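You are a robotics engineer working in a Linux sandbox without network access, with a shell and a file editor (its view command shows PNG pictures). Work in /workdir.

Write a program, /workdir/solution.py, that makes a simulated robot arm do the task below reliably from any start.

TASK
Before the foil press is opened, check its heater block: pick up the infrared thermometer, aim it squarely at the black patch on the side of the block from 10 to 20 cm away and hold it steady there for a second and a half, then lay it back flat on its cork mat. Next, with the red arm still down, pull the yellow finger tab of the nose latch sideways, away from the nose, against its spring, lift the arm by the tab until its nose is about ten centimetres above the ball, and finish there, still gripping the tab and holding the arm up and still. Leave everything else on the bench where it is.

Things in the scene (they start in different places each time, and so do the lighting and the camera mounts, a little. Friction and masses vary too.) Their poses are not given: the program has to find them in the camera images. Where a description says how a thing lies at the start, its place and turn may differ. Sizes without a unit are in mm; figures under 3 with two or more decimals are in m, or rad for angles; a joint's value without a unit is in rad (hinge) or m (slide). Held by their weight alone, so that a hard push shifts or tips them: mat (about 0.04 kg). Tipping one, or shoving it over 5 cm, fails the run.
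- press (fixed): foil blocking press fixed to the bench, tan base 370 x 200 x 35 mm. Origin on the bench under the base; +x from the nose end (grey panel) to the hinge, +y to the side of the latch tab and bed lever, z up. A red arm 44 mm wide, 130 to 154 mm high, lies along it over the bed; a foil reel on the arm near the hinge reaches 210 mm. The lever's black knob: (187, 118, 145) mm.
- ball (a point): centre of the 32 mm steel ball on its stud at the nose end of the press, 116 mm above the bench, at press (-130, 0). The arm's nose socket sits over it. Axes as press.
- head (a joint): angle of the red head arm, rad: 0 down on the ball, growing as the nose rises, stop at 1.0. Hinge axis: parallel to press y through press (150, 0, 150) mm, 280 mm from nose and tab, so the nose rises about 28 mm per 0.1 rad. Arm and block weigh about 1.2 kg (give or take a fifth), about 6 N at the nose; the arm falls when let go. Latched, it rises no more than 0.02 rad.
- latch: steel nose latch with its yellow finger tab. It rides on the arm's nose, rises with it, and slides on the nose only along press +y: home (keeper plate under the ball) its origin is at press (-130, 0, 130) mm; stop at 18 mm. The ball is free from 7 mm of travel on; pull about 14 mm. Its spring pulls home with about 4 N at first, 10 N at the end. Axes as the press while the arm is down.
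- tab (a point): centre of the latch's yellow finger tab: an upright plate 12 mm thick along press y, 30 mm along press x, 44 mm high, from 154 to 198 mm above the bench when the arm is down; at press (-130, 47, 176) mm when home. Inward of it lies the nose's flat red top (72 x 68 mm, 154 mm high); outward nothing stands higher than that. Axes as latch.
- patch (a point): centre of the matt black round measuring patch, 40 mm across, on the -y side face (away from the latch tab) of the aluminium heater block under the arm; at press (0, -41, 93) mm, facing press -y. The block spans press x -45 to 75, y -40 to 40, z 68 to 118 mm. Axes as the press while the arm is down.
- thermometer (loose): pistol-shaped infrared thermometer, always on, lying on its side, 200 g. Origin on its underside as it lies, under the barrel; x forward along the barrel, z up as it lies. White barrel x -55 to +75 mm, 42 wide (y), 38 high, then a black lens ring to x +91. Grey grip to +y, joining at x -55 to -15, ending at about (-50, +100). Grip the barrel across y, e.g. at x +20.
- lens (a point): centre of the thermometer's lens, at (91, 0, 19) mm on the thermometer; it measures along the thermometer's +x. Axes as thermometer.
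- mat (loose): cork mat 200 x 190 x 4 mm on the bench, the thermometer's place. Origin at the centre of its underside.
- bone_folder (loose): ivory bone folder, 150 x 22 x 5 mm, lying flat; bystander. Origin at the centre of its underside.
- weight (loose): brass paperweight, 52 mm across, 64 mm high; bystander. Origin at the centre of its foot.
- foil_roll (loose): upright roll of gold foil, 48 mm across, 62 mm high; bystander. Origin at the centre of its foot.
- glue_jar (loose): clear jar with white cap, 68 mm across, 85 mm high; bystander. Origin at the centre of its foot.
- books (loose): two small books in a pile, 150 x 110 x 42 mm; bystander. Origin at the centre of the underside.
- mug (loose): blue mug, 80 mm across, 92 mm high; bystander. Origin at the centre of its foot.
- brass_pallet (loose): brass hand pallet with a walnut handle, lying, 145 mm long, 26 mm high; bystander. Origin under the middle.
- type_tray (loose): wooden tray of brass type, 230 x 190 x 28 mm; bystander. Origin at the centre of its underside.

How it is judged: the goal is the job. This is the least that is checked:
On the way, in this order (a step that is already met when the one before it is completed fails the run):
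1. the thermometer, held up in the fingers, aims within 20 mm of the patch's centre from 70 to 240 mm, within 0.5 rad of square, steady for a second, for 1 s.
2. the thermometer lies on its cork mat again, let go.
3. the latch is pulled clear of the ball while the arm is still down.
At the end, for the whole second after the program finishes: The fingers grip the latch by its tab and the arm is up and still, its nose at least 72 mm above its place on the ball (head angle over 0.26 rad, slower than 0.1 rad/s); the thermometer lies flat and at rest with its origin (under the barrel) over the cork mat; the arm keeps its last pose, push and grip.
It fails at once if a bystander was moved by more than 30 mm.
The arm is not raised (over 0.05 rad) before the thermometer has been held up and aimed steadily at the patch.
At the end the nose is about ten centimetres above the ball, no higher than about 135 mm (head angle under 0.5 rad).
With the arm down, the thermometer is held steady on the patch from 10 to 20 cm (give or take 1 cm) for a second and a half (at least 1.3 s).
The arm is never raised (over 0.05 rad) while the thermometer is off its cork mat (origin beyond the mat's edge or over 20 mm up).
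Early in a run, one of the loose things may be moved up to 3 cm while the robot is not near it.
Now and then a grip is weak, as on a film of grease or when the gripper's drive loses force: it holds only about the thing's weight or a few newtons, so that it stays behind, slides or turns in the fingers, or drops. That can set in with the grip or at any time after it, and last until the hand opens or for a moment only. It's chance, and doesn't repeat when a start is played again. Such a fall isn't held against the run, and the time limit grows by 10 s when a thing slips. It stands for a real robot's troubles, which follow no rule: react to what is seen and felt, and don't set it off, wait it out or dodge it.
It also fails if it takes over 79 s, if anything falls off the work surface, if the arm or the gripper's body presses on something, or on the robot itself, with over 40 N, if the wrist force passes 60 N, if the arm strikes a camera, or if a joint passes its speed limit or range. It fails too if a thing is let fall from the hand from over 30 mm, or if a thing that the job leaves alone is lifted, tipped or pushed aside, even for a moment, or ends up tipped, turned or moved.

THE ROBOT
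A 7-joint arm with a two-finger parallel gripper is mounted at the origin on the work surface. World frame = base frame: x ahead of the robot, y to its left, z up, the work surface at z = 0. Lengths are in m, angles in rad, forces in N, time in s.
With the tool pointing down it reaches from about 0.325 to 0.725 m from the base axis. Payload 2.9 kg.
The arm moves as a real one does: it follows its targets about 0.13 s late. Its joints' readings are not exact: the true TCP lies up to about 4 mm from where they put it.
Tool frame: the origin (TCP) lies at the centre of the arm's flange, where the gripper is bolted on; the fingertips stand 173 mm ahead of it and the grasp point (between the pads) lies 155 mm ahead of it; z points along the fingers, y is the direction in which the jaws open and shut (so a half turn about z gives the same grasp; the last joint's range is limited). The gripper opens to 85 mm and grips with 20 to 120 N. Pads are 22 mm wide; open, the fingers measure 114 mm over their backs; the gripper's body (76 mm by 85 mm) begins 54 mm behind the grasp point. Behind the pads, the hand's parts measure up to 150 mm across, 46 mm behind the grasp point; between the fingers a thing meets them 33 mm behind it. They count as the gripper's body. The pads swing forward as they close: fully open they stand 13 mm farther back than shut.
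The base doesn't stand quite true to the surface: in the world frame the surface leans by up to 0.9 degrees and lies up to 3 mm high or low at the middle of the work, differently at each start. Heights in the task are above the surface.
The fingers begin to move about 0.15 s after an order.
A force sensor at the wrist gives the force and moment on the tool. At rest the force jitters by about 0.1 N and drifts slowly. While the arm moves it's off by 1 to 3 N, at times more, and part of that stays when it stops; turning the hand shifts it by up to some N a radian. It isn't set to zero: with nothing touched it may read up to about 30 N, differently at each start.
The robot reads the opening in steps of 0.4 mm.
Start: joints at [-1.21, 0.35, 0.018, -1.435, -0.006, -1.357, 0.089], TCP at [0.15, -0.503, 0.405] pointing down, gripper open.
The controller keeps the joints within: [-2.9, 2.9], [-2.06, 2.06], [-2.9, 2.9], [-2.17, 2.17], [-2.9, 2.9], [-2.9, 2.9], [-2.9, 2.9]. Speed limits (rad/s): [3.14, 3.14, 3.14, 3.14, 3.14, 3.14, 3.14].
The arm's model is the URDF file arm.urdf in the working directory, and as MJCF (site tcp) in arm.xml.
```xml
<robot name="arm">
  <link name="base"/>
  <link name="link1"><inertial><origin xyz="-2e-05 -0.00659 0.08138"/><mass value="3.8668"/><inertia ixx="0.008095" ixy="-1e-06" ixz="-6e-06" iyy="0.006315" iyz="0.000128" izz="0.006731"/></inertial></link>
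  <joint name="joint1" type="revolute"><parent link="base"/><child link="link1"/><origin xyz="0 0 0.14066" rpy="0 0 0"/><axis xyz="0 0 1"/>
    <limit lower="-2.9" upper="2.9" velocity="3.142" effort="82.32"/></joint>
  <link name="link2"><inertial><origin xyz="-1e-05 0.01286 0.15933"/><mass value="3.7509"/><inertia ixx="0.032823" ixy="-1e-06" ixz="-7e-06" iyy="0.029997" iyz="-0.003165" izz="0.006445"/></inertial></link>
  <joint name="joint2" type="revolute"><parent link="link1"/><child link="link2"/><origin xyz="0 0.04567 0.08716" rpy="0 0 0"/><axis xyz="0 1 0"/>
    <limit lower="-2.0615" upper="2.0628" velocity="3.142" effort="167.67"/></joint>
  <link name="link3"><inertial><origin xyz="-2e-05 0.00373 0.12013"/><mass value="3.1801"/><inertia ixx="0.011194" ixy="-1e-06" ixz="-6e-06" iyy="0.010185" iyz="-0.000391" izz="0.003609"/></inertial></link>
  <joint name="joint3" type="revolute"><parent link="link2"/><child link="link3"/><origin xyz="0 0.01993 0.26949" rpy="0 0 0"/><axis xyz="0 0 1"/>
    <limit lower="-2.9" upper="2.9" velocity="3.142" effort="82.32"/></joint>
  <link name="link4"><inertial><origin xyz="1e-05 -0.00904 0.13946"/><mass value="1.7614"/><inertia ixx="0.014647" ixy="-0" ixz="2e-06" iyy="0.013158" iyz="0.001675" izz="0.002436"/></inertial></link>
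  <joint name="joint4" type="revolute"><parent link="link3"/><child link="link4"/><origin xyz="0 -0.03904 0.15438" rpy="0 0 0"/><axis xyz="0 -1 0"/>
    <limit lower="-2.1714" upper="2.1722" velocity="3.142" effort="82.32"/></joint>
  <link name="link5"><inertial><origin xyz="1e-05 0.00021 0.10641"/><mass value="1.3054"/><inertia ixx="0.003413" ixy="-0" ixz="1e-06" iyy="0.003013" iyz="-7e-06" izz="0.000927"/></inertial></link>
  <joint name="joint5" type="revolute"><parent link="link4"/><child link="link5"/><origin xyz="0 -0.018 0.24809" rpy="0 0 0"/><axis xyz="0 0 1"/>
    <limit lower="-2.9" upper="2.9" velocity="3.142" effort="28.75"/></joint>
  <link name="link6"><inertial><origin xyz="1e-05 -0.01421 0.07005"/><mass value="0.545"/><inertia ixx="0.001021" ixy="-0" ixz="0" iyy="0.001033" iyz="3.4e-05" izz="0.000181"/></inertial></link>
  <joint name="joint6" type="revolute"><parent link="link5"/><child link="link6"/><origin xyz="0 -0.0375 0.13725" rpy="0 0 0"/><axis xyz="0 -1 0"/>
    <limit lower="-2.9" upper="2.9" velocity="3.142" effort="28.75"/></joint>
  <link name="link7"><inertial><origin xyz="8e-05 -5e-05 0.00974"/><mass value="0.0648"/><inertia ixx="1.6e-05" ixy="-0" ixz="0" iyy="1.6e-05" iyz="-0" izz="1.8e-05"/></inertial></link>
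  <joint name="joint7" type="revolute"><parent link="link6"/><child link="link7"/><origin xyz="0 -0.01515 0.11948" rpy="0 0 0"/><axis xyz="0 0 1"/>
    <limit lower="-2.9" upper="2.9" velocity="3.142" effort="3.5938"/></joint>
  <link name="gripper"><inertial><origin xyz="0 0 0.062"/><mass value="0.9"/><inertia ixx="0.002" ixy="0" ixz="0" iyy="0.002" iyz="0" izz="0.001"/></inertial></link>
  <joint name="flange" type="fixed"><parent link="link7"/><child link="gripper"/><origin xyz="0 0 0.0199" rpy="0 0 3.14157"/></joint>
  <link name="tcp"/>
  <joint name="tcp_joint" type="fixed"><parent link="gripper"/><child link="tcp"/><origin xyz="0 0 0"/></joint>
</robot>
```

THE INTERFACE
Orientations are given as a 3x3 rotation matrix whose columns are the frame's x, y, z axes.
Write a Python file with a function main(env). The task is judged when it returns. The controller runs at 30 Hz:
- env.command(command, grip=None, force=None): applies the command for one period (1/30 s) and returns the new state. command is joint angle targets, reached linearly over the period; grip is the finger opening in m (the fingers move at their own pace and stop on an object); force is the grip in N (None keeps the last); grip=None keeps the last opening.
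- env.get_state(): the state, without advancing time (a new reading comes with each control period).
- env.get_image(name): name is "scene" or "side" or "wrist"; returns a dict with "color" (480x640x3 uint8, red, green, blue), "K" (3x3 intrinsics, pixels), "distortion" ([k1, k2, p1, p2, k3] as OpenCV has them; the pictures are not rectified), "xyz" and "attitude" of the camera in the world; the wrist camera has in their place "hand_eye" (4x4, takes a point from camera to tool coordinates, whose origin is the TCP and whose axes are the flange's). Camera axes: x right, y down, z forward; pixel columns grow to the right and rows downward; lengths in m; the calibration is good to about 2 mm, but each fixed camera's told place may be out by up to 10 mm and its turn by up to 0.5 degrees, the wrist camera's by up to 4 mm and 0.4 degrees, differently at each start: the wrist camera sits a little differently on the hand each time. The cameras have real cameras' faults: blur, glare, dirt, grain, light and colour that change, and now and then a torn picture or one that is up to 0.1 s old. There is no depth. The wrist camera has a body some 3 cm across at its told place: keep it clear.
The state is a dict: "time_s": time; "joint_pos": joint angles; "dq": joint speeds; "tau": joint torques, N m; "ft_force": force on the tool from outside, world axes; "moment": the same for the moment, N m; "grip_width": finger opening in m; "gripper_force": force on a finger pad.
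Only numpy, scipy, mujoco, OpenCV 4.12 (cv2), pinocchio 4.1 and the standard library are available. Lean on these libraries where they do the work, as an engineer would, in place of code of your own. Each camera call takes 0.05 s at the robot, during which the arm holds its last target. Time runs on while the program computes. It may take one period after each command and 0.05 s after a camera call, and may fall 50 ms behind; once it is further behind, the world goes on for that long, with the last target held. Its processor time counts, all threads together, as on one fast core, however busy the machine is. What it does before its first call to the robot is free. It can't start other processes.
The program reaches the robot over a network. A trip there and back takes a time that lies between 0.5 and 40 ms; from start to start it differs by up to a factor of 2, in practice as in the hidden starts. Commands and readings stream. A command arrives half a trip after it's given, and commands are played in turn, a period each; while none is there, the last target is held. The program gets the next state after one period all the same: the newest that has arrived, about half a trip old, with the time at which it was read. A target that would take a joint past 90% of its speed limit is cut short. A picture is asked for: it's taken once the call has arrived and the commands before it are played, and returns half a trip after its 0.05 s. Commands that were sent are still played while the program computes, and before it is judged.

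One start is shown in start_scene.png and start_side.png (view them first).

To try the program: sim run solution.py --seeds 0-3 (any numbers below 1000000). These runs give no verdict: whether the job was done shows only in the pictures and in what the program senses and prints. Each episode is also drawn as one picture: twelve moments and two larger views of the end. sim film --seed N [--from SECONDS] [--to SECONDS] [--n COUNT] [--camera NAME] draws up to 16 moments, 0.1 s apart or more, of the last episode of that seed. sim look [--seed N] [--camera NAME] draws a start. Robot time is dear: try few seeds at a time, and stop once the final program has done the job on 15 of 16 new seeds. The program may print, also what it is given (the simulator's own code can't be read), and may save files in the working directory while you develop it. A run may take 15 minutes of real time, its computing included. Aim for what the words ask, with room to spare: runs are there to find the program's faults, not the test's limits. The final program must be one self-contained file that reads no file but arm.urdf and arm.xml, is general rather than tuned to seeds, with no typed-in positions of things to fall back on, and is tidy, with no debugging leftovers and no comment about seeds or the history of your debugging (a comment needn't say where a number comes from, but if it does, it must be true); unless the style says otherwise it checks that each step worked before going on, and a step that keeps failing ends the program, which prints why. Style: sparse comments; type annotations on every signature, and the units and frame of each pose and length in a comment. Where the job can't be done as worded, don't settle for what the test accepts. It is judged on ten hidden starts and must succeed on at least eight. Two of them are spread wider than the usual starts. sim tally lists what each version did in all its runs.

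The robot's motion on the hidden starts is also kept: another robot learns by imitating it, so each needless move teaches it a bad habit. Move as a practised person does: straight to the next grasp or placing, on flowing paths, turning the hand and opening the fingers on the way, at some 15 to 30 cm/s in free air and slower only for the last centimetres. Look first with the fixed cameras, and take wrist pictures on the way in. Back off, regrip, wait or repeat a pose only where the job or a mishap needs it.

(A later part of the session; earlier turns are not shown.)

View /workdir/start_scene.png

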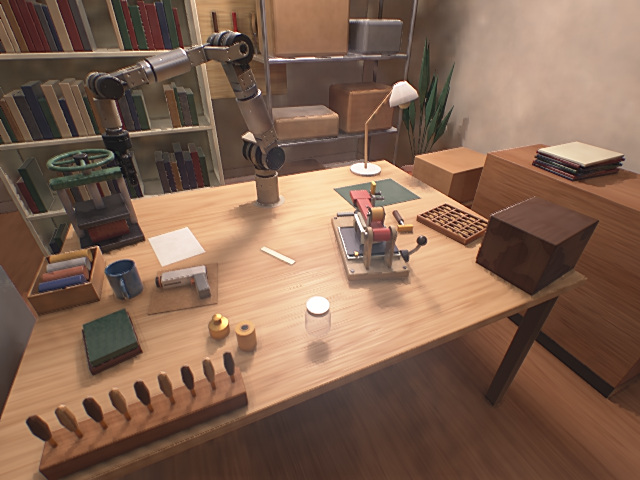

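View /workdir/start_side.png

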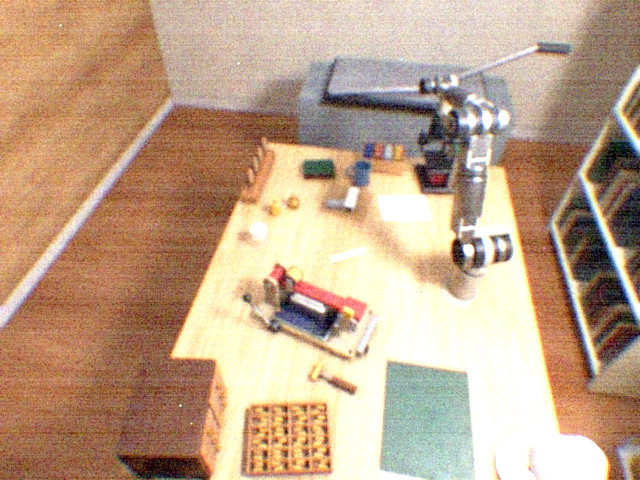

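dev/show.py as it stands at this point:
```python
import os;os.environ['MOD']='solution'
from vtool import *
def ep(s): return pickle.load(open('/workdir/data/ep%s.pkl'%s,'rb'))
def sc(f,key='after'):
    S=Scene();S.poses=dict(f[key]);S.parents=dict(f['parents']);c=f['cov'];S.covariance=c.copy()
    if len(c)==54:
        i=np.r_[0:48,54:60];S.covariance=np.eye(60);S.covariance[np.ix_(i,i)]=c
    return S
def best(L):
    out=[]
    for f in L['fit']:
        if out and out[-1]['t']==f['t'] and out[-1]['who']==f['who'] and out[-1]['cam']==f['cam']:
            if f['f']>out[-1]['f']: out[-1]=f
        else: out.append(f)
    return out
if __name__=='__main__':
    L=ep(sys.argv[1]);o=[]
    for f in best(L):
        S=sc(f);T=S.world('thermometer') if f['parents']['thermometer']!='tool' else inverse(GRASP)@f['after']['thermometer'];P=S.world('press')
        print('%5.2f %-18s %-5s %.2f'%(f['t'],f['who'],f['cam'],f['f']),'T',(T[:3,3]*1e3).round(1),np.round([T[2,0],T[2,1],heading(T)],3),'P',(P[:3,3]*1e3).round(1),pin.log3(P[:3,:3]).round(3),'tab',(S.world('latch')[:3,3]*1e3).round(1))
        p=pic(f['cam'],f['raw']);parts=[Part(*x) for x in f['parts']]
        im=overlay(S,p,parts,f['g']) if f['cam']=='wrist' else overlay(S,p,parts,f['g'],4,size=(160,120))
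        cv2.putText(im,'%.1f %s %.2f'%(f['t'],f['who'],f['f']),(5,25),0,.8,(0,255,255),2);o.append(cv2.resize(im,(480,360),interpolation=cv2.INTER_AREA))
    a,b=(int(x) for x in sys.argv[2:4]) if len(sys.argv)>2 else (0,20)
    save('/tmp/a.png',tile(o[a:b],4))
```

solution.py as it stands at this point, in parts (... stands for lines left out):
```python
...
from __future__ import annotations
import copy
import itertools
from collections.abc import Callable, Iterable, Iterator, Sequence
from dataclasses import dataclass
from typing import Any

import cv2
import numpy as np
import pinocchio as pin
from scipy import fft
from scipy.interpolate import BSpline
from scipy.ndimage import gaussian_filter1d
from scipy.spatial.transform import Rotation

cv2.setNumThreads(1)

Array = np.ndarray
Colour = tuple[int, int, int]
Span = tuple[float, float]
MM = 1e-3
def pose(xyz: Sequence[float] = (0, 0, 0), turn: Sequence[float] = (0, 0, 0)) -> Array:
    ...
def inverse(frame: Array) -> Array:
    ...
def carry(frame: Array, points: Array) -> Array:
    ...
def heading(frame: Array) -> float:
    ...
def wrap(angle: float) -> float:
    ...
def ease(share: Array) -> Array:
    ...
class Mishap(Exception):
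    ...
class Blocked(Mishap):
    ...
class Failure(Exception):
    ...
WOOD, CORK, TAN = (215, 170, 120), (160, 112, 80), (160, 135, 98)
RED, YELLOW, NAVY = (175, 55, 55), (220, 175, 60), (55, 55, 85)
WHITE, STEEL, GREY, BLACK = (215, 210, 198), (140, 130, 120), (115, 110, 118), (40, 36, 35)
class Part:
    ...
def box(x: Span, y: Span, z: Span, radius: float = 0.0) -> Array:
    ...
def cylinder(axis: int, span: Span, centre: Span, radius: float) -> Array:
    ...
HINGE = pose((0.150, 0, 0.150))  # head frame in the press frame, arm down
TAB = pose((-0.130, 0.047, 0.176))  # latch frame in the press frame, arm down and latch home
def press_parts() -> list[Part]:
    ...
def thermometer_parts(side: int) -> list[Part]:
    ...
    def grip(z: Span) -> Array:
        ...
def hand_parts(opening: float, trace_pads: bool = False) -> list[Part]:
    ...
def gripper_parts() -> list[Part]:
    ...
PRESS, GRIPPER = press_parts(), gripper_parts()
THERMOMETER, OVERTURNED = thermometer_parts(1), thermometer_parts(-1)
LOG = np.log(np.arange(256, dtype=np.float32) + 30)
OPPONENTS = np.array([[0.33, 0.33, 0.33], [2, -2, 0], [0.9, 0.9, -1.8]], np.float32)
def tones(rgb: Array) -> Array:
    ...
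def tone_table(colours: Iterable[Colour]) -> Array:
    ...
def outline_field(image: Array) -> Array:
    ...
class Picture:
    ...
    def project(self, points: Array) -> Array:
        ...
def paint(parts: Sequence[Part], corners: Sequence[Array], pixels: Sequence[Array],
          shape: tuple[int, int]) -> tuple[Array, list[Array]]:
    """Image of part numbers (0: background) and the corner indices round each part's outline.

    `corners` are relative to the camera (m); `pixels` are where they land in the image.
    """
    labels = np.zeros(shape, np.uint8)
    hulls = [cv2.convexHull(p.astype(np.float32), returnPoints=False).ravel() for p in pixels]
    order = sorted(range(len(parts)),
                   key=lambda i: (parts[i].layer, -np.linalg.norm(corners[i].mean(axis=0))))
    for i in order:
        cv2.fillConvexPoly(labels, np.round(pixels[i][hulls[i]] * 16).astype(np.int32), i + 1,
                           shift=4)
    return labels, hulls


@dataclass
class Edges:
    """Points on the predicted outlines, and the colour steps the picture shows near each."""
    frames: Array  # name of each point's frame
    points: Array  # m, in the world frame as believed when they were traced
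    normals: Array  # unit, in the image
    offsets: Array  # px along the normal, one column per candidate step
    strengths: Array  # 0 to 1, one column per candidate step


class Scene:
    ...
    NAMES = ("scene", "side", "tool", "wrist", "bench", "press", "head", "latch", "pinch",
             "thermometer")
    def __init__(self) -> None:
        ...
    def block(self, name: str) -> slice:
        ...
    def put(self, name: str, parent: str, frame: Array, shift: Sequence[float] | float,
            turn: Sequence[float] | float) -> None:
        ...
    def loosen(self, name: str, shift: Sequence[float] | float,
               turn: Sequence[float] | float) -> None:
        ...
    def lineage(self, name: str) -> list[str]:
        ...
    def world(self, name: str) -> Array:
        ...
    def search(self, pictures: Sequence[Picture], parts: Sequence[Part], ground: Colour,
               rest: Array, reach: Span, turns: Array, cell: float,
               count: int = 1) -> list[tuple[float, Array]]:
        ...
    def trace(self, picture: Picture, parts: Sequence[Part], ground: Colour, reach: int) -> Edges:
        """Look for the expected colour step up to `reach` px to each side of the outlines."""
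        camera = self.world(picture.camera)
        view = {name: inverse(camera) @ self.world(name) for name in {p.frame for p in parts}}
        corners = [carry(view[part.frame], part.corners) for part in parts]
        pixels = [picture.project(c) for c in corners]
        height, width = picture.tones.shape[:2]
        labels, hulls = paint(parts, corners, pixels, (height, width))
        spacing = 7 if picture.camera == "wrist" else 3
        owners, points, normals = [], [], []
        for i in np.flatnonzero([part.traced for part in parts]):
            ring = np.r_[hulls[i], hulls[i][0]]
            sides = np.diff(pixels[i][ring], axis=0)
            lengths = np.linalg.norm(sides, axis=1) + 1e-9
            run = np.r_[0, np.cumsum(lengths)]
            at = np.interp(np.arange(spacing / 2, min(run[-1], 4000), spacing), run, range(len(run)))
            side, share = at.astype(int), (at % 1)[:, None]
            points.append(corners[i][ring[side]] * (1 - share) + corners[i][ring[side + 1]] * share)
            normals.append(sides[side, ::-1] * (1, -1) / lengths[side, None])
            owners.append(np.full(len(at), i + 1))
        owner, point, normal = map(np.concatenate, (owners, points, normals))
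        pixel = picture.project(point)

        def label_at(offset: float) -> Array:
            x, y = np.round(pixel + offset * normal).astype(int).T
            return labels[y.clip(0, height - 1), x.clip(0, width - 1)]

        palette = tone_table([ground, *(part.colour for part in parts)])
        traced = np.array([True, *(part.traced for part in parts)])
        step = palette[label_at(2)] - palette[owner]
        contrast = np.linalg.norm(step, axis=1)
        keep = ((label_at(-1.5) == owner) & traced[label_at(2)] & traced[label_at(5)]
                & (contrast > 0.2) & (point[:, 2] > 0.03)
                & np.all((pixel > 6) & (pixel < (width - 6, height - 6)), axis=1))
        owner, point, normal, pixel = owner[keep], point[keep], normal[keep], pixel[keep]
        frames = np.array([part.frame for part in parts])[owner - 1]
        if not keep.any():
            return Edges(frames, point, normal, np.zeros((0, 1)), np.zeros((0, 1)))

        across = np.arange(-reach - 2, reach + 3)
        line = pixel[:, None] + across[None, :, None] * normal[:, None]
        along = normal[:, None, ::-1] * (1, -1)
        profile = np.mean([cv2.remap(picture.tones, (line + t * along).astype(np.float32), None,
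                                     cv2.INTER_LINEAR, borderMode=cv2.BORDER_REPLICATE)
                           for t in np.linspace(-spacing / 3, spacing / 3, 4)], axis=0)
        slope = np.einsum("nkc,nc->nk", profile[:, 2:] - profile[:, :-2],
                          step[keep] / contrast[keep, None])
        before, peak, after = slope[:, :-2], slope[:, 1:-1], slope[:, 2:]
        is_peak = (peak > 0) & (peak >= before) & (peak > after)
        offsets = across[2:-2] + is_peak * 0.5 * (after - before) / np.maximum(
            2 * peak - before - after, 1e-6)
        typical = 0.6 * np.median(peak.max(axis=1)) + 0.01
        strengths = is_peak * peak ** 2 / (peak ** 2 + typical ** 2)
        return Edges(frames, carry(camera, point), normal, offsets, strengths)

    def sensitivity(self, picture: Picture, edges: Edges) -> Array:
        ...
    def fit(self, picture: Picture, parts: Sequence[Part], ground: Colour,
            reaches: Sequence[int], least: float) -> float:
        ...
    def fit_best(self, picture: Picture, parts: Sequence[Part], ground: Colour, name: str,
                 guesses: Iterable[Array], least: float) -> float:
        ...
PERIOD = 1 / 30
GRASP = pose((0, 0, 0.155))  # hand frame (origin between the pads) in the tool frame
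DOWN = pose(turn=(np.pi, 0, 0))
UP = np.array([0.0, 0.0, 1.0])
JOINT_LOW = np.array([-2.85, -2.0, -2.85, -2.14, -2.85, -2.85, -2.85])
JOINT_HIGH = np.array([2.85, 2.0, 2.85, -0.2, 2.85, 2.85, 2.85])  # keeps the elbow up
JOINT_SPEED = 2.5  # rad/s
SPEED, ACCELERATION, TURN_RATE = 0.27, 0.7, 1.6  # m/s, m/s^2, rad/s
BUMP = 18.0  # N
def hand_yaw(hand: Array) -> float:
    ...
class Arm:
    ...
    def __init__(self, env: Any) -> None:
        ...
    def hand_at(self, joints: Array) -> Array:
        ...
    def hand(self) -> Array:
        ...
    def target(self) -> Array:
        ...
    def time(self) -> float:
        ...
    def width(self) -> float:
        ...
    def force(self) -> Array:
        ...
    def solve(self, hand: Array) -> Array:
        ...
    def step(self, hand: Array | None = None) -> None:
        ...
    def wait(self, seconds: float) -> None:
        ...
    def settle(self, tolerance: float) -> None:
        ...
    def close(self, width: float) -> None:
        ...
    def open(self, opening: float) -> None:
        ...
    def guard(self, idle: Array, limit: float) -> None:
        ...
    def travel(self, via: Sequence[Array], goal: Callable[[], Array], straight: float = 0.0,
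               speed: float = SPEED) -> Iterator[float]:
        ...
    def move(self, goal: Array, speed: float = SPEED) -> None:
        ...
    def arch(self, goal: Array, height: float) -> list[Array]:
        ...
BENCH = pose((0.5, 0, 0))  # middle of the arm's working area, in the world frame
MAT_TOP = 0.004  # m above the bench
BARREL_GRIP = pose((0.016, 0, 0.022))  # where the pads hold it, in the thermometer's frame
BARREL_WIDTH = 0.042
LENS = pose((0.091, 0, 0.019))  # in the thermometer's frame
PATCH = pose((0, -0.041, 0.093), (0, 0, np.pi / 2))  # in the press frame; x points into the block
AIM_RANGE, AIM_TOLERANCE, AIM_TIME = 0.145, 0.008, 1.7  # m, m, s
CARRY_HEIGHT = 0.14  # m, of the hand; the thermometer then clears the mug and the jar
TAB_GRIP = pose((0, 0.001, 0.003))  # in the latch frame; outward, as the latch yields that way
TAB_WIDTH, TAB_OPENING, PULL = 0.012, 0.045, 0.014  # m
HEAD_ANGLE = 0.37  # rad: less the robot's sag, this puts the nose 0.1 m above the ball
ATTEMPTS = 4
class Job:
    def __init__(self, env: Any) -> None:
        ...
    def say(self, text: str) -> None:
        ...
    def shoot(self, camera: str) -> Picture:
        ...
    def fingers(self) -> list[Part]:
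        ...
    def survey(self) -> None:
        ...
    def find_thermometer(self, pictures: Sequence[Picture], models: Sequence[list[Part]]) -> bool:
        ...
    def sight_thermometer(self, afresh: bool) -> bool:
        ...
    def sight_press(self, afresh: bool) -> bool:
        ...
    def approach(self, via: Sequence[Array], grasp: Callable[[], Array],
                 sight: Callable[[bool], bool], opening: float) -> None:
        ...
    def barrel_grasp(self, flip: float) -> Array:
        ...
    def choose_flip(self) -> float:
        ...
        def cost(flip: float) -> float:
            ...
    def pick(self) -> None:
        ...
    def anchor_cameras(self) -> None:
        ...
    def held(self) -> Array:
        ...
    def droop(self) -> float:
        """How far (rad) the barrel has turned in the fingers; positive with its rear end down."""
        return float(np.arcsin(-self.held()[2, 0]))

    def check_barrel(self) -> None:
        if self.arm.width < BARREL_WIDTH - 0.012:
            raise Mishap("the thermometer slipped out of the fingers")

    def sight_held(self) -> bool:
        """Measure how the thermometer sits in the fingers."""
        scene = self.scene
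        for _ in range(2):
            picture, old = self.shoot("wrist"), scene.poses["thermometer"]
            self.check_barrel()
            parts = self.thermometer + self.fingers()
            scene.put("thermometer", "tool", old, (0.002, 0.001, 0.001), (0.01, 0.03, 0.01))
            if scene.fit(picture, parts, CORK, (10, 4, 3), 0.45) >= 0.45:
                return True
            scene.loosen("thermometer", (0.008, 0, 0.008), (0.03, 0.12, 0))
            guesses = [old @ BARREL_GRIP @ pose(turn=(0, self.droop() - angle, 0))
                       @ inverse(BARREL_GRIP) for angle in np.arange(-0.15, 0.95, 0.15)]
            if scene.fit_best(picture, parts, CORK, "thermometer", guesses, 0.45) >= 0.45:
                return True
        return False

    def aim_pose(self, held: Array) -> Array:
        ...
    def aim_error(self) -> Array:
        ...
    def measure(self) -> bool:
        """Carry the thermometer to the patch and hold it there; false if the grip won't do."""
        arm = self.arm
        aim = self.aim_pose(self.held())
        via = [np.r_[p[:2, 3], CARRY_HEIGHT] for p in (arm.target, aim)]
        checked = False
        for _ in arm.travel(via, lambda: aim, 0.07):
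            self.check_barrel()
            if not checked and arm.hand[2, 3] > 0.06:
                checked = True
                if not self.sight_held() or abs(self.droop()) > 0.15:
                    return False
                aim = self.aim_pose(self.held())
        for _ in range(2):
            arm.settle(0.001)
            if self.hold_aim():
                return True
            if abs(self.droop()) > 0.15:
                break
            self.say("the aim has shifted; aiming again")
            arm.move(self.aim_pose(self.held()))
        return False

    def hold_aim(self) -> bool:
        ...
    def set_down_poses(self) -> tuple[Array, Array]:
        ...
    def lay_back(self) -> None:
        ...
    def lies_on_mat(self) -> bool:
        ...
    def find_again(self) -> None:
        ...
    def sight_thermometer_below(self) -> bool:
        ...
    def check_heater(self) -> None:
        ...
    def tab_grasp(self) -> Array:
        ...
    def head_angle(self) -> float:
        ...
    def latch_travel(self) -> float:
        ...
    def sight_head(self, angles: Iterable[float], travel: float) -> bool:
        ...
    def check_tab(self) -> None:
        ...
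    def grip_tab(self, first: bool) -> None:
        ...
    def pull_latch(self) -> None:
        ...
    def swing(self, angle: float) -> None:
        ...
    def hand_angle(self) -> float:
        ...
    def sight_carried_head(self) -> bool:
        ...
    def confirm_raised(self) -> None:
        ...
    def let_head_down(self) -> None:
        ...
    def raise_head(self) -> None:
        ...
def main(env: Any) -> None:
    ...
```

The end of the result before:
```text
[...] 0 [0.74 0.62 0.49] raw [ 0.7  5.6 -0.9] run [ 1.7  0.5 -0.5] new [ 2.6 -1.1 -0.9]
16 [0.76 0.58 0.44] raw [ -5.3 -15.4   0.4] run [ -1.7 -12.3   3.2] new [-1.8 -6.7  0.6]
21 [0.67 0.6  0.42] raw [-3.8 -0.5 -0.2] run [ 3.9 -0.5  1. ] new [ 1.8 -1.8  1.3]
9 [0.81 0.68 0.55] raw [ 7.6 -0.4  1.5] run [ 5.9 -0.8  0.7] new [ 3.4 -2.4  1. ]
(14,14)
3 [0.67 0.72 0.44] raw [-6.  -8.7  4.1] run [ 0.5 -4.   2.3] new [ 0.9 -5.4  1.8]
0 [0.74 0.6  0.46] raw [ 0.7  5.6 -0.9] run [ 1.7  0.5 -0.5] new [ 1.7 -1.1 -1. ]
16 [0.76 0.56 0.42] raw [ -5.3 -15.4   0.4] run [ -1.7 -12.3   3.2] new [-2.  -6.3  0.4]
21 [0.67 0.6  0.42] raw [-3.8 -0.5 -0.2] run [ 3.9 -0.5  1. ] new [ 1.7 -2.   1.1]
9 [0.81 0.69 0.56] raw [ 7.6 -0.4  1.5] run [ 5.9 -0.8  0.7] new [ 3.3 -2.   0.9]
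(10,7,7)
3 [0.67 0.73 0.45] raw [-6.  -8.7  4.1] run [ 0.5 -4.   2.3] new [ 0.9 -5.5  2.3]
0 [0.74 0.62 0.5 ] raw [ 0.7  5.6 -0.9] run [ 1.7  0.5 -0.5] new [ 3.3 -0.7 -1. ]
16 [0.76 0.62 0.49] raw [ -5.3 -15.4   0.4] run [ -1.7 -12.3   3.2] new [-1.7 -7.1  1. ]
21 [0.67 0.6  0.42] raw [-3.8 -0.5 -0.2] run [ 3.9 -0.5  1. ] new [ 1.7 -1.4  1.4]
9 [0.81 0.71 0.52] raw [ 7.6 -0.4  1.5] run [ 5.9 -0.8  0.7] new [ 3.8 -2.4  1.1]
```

```bash
cd /workdir/dev; export OMP_NUM_THREADS=1 OPENBLAS_NUM_THREADS=1; python - <<'E'
s=open('p1_vision.py').read()
s=s.replace('''    strengths: Array  # 0 to 1, one column per candidate step
''','''    strengths: Array  # 0 to 1, one column per candidate step
    slopes: Array  # -1 to 1, one column per pixel along the normal
''')
s=s.replace("return Edges(frames, point, normal, np.zeros((0, 1)), np.zeros((0, 1)))","return Edges(frames, point, normal, *np.zeros((3, 0, 1)))")
s=s.replace("return Edges(frames, carry(camera, point), normal, offsets, strengths)","return Edges(frames, carry(camera, point), normal, offsets, strengths,\n                     peak / np.hypot(peak, 2 * typical))")
s+='''
    def turn_since(self, baseline: Picture, picture: Picture, parts: Sequence[Part],
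                   name: str) -> tuple[float, float]:
        """How far (rad) a frame has turned about its y axis between two pictures from one place.

        Compares the pictures along the outlines, so flaws in the model cancel. Also returns how
        alike they are after allowing for the turn (1: the same).
        """
        then, now = (self.trace(p, parts, CORK, 16) for p in (baseline, picture))
        core = then.slopes[:, 12:-12]
        windows = sliding_window_view(now.slopes, core.shape[1], axis=1)
        likeness = np.einsum("nk,nsk->ns", core, windows) / np.sum(core ** 2)
        levers = self.sensitivity(picture, now)[:, self.block(name)][:, 4]
        turns = np.linspace(-0.15, 0.15, 61)
        scores = sum(np.interp(lever * turns, np.arange(-12, 13), row, 0, 0)
                     for lever, row in zip(levers, likeness))
        return float(turns[scores.argmax()]), float(scores.max())
'''
s=s.replace("import pinocchio as pin\n","import pinocchio as pin\nfrom numpy.lib.stride_tricks import sliding_window_view\n")
open('p1_vision.py','w').write(s)
E
cat p1_vision.py p2_task.py > ../solution.py
cat > held.py <<'E'
from show import *
for s in sys.argv[1:]:
    L=ep(s);ref=None;last=None
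    for f in L['fit']:
        if f['who']!='sight_held' or f['t']==last:continue
        last=f['t'];p=pic('wrist',f['raw'])
        if ref is None: ref=f['before']['thermometer'];base=p
        parts=THERMOMETER+hand_parts(.0415);r=[]
        S=sc(f,'before');S.put('pinch','tool',ref@BARREL_GRIP,0,0);S.put('thermometer','pinch',inverse(BARREL_GRIP),0,0)
        for a,dz in((0,0),(-.03,0),(-.06,0),(-.12,0),(-.25,0),(-.5,0),(0,-.004)):
            C=inverse(S.poses['wrist'])@S.poses['pinch'];top=pose((0,0,.014));h=lambda T:p.intrinsics@(T@top)[:3][:,[0,1,3]]
            q=Picture('wrist',cv2.warpPerspective(p.tones,h(C@pose((0,0,dz),(0,a,0)))@inverse(h(C)),(640,480),borderMode=cv2.BORDER_REPLICATE),p.intrinsics)
            t=time.process_time();r.append('%6.3f %.2f |'%S.turn_since(base,q,parts,'pinch'))
        print(s,'%4.1f'%f['t'],*r,round(time.process_time()-t,3))
E
python held.py 3 0 16 21 9
```

```text
3  4.5 -0.005 1.00 | -0.040 1.00 | -0.070 0.95 | -0.110 0.84 | -0.145 0.51 | -0.035 0.42 | -0.050 0.89 | 0.009
3  6.2 -0.010 1.01 | -0.040 1.03 | -0.070 0.97 | -0.110 0.86 | -0.140 0.44 | -0.035 0.38 | -0.050 0.88 | 0.011
3  6.7 -0.005 0.98 | -0.040 1.01 | -0.065 0.98 | -0.110 0.87 | -0.140 0.44 | -0.035 0.38 | -0.050 0.89 | 0.008
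3  7.2 -0.005 0.98 | -0.040 1.01 | -0.065 0.98 | -0.110 0.87 | -0.140 0.44 | -0.035 0.38 | -0.050 0.88 | 0.008
3  7.7 -0.005 0.97 | -0.040 1.00 | -0.070 0.98 | -0.110 0.86 | -0.140 0.44 | -0.035 0.38 | -0.050 0.88 | 0.009
3  9.0 -0.010 0.92 | -0.040 0.95 | -0.070 0.92 | -0.110 0.83 | -0.145 0.48 | -0.045 0.38 | -0.055 0.86 | 0.009
0  4.5  0.000 1.00 | -0.030 0.94 | -0.055 0.84 | -0.105 0.70 | -0.135 0.33 | -0.065 0.28 | -0.035 0.84 | 0.008
0  6.5  0.000 0.81 | -0.025 0.76 | -0.060 0.68 | -0.105 0.56 | -0.135 0.32 | -0.060 0.25 | -0.025 0.68 | 0.009
0  7.3  0.000 0.89 | -0.025 0.85 | -0.055 0.79 | -0.105 0.67 | -0.135 0.34 | -0.060 0.27 | -0.035 0.73 | 0.009
0  7.9  0.000 0.86 | -0.030 0.82 | -0.060 0.75 | -0.105 0.64 | -0.135 0.35 | -0.060 0.25 | -0.035 0.71 | 0.009
0  8.4  0.000 0.88 | -0.030 0.85 | -0.060 0.78 | -0.105 0.66 | -0.135 0.35 | -0.060 0.25 | -0.035 0.73 | 0.009
0  8.9  0.000 0.87 | -0.030 0.84 | -0.060 0.77 | -0.105 0.66 | -0.135 0.35 | -0.060 0.25 | -0.035 0.72 | 0.009
0 10.6  0.000 0.97 | -0.030 0.90 | -0.060 0.83 | -0.110 0.72 | -0.135 0.34 | -0.070 0.26 | -0.040 0.79 | 0.009
16  4.8 -0.020 1.04 | -0.055 1.04 | -0.085 0.98 | -0.110 0.83 | -0.150 0.50 | -0.090 0.46 | -0.065 0.95 | 0.009
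16  6.8 -0.020 0.90 | -0.055 0.92 | -0.085 0.87 | -0.110 0.72 | -0.150 0.39 | -0.085 0.39 | -0.060 0.84 | 0.009
16  7.3 -0.020 0.90 | -0.055 0.91 | -0.085 0.86 | -0.110 0.72 | -0.150 0.39 | -0.085 0.38 | -0.060 0.84 | 0.009
16  7.8 -0.020 0.91 | -0.055 0.93 | -0.085 0.88 | -0.110 0.74 | -0.150 0.42 | -0.085 0.41 | -0.060 0.85 | 0.009
16  8.3 -0.015 0.90 | -0.055 0.92 | -0.085 0.88 | -0.110 0.74 | -0.150 0.42 | -0.085 0.41 | -0.060 0.85 | 0.009
16  9.9 -0.020 0.93 | -0.055 0.99 | -0.085 0.95 | -0.110 0.79 | -0.150 0.53 | -0.085 0.43 | -0.060 0.90 | 0.009
21  4.7  0.000 1.00 | -0.035 0.92 | -0.070 0.84 | -0.145 0.64 | -0.150 0.26 |  0.105 0.22 |  0.035 0.81 | 0.007
21  8.6  0.010 0.78 | -0.025 0.78 | -0.060 0.76 | -0.145 0.55 | -0.150 0.22 | -0.025 0.06 |  0.045 0.65 | 0.007
21  9.1  0.010 0.77 | -0.025 0.77 | -0.060 0.76 | -0.145 0.55 | -0.150 0.22 | -0.135 0.07 |  0.045 0.65 | 0.007
21  9.7  0.010 0.78 | -0.025 0.78 | -0.060 0.76 | -0.145 0.56 | -0.150 0.24 | -0.025 0.09 |  0.045 0.64 | 0.008
21 10.2  0.010 0.77 | -0.025 0.77 | -0.060 0.76 | -0.145 0.56 | -0.150 0.24 | -0.025 0.08 |  0.045 0.64 | 0.007
21 13.4  0.000 0.84 | -0.030 0.80 | -0.065 0.80 | -0.145 0.57 | -0.150 0.18 |  0.105 0.15 |  0.035 0.69 | 0.008
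9  5.1 -0.020 1.06 | -0.055 1.08 | -0.080 1.05 | -0.110 0.87 | -0.150 0.48 | -0.080 0.53 | -0.065 1.03 | 0.009
9  6.8 -0.030 1.03 | -0.060 1.05 | -0.090 0.99 | -0.120 0.80 | -0.150 0.39 | -0.085 0.51 | -0.060 1.00 | 0.01
9  7.2 -0.030 1.09 | -0.060 1.11 | -0.090 1.04 | -0.120 0.84 | -0.150 0.40 | -0.080 0.51 | -0.070 1.04 | 0.009
9  7.7 -0.030 1.11 | -0.060 1.13 | -0.090 1.04 | -0.115 0.83 | -0.150 0.40 | -0.080 0.52 | -0.070 1.04 | 0.01
9  8.2 -0.030 1.11 | -0.060 1.12 | -0.090 1.05 | -0.115 0.82 | -0.150 0.40 | -0.080 0.52 | -0.070 1.05 | 0.011
9  8.7 -0.030 1.09 | -0.060 1.11 | -0.090 1.03 | -0.115 0.80 | -0.150 0.39 | -0.080 0.51 | -0.070 1.02 | 0.01
9  9.9 -0.020 1.12 | -0.055 1.12 | -0.085 1.07 | -0.115 0.85 | -0.150 0.44 | -0.080 0.49 | -0.065 1.06 | 0.009
```

```bash
cd /workdir/dev; export OMP_NUM_THREADS=1 OPENBLAS_NUM_THREADS=1; python - <<'E'
s=open('p1_vision.py').read()
s=s.replace('''        likeness = np.einsum("nk,nsk->ns", core, windows) / np.sum(core ** 2)
''','''        likeness = np.einsum("nk,nsk->ns", core, windows) / np.linalg.norm(core, axis=1).sum()
        likeness /= np.linalg.norm(windows, axis=2) + 0.05
''').replace("then.slopes[:, 12:-12]","then.slopes[:, 12:-12]").replace("parts, CORK, 16) for p","parts, CORK, 18) for p")
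open('p1_vision.py','w').write(s)
E
cat p1_vision.py p2_task.py > ../solution.py; python held.py 3 0 16 21 9
```

```text
3  4.5  0.000 0.96 | -0.030 0.91 | -0.065 0.87 | -0.105 0.79 | -0.140 0.43 | -0.030 0.40 | -0.035 0.86 | 0.016
3  6.2  0.000 0.90 | -0.030 0.88 | -0.060 0.84 | -0.105 0.77 | -0.140 0.38 | -0.030 0.33 | -0.035 0.79 | 0.011
3  6.7  0.000 0.90 | -0.030 0.88 | -0.060 0.84 | -0.105 0.78 | -0.140 0.38 |  0.000 0.33 | -0.035 0.80 | 0.011
3  7.2  0.000 0.90 | -0.030 0.88 | -0.060 0.84 | -0.105 0.78 | -0.140 0.38 | -0.020 0.33 | -0.035 0.80 | 0.011
3  7.7  0.000 0.90 | -0.030 0.88 | -0.060 0.84 | -0.105 0.78 | -0.140 0.38 | -0.015 0.32 | -0.035 0.80 | 0.01
3  9.0  0.000 0.93 | -0.030 0.90 | -0.065 0.87 | -0.105 0.80 | -0.140 0.43 | -0.030 0.34 | -0.040 0.84 | 0.01
0  4.5  0.000 0.96 | -0.030 0.89 | -0.060 0.80 | -0.105 0.67 | -0.135 0.34 | -0.065 0.35 | -0.035 0.82 | 0.009
0  6.5  0.000 0.68 | -0.030 0.63 | -0.060 0.57 | -0.105 0.48 | -0.135 0.32 | -0.085 0.23 | -0.015 0.61 | 0.009
0  7.3  0.000 0.78 | -0.030 0.74 | -0.060 0.68 | -0.105 0.60 | -0.135 0.33 | -0.065 0.27 | -0.040 0.65 | 0.009
0  7.9  0.000 0.74 | -0.035 0.69 | -0.060 0.65 | -0.105 0.55 | -0.135 0.34 | -0.030 0.25 | -0.035 0.61 | 0.009
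0  8.4  0.000 0.77 | -0.030 0.72 | -0.060 0.67 | -0.105 0.57 | -0.135 0.34 | -0.080 0.25 | -0.035 0.64 | 0.009
0  8.9  0.000 0.77 | -0.030 0.72 | -0.060 0.66 | -0.105 0.57 | -0.135 0.34 | -0.060 0.25 | -0.035 0.63 | 0.01
0 10.6  0.000 0.88 | -0.030 0.81 | -0.060 0.75 | -0.105 0.66 | -0.135 0.34 | -0.085 0.23 | -0.045 0.73 | 0.01
16  4.8  0.000 0.96 | -0.030 0.90 | -0.065 0.85 | -0.105 0.81 | -0.115 0.53 | -0.075 0.48 | -0.040 0.87 | 0.011
16  6.8  0.000 0.93 | -0.030 0.88 | -0.060 0.82 | -0.105 0.79 | -0.125 0.48 | -0.055 0.43 | -0.030 0.85 | 0.009
16  7.3  0.000 0.93 | -0.030 0.89 | -0.060 0.82 | -0.105 0.79 | -0.125 0.48 | -0.060 0.40 | -0.030 0.85 | 0.011
16  7.8  0.000 0.93 | -0.030 0.89 | -0.060 0.82 | -0.105 0.80 | -0.125 0.50 | -0.055 0.43 | -0.030 0.85 | 0.01
16  8.3  0.000 0.93 | -0.030 0.89 | -0.060 0.82 | -0.105 0.80 | -0.125 0.50 | -0.055 0.44 | -0.030 0.85 | 0.009
16  9.9  0.000 0.93 | -0.035 0.87 | -0.070 0.83 | -0.105 0.79 | -0.120 0.49 | -0.060 0.45 | -0.035 0.83 | 0.01
21  4.7  0.000 0.96 | -0.035 0.83 | -0.075 0.76 | -0.145 0.57 | -0.150 0.19 |  0.110 0.13 |  0.030 0.80 | 0.007
21  8.6  0.000 0.81 | -0.025 0.78 | -0.060 0.73 | -0.140 0.53 | -0.150 0.14 | -0.015 -0.01 |  0.040 0.68 | 0.008
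21  9.1  0.000 0.81 | -0.025 0.78 | -0.060 0.73 | -0.140 0.53 | -0.150 0.16 | -0.055 0.01 |  0.040 0.68 | 0.008
21  9.7  0.000 0.81 | -0.025 0.77 | -0.060 0.72 | -0.140 0.55 | -0.150 0.16 | -0.035 0.04 |  0.040 0.67 | 0.008
21 10.2  0.000 0.81 | -0.025 0.77 | -0.060 0.72 | -0.140 0.54 | -0.150 0.13 | -0.015 0.07 |  0.040 0.67 | 0.007
21 13.4  0.000 0.91 | -0.035 0.81 | -0.070 0.76 | -0.145 0.54 | -0.120 0.09 |  0.110 0.07 |  0.035 0.74 | 0.008
9  5.1  0.000 0.96 | -0.030 0.93 | -0.060 0.88 | -0.105 0.81 | -0.135 0.44 | -0.060 0.40 | -0.040 0.89 | 0.009
9  6.8 -0.010 0.87 | -0.045 0.85 | -0.075 0.81 | -0.110 0.70 | -0.135 0.40 | -0.080 0.43 | -0.030 0.79 | 0.011
9  7.2 -0.015 0.87 | -0.045 0.86 | -0.075 0.81 | -0.110 0.70 | -0.135 0.40 | -0.080 0.40 | -0.060 0.79 | 0.009
9  7.7 -0.015 0.87 | -0.045 0.85 | -0.075 0.81 | -0.110 0.69 | -0.135 0.40 | -0.080 0.41 | -0.065 0.78 | 0.012
9  8.2 -0.010 0.88 | -0.045 0.86 | -0.075 0.81 | -0.110 0.70 | -0.135 0.40 | -0.080 0.42 | -0.060 0.79 | 0.01
9  8.7 -0.020 0.85 | -0.050 0.84 | -0.075 0.79 | -0.115 0.68 | -0.135 0.39 | -0.065 0.40 | -0.070 0.76 | 0.009
9  9.9  0.000 0.94 | -0.035 0.91 | -0.065 0.86 | -0.105 0.77 | -0.135 0.40 | -0.065 0.34 | -0.045 0.88 | 0.01
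```

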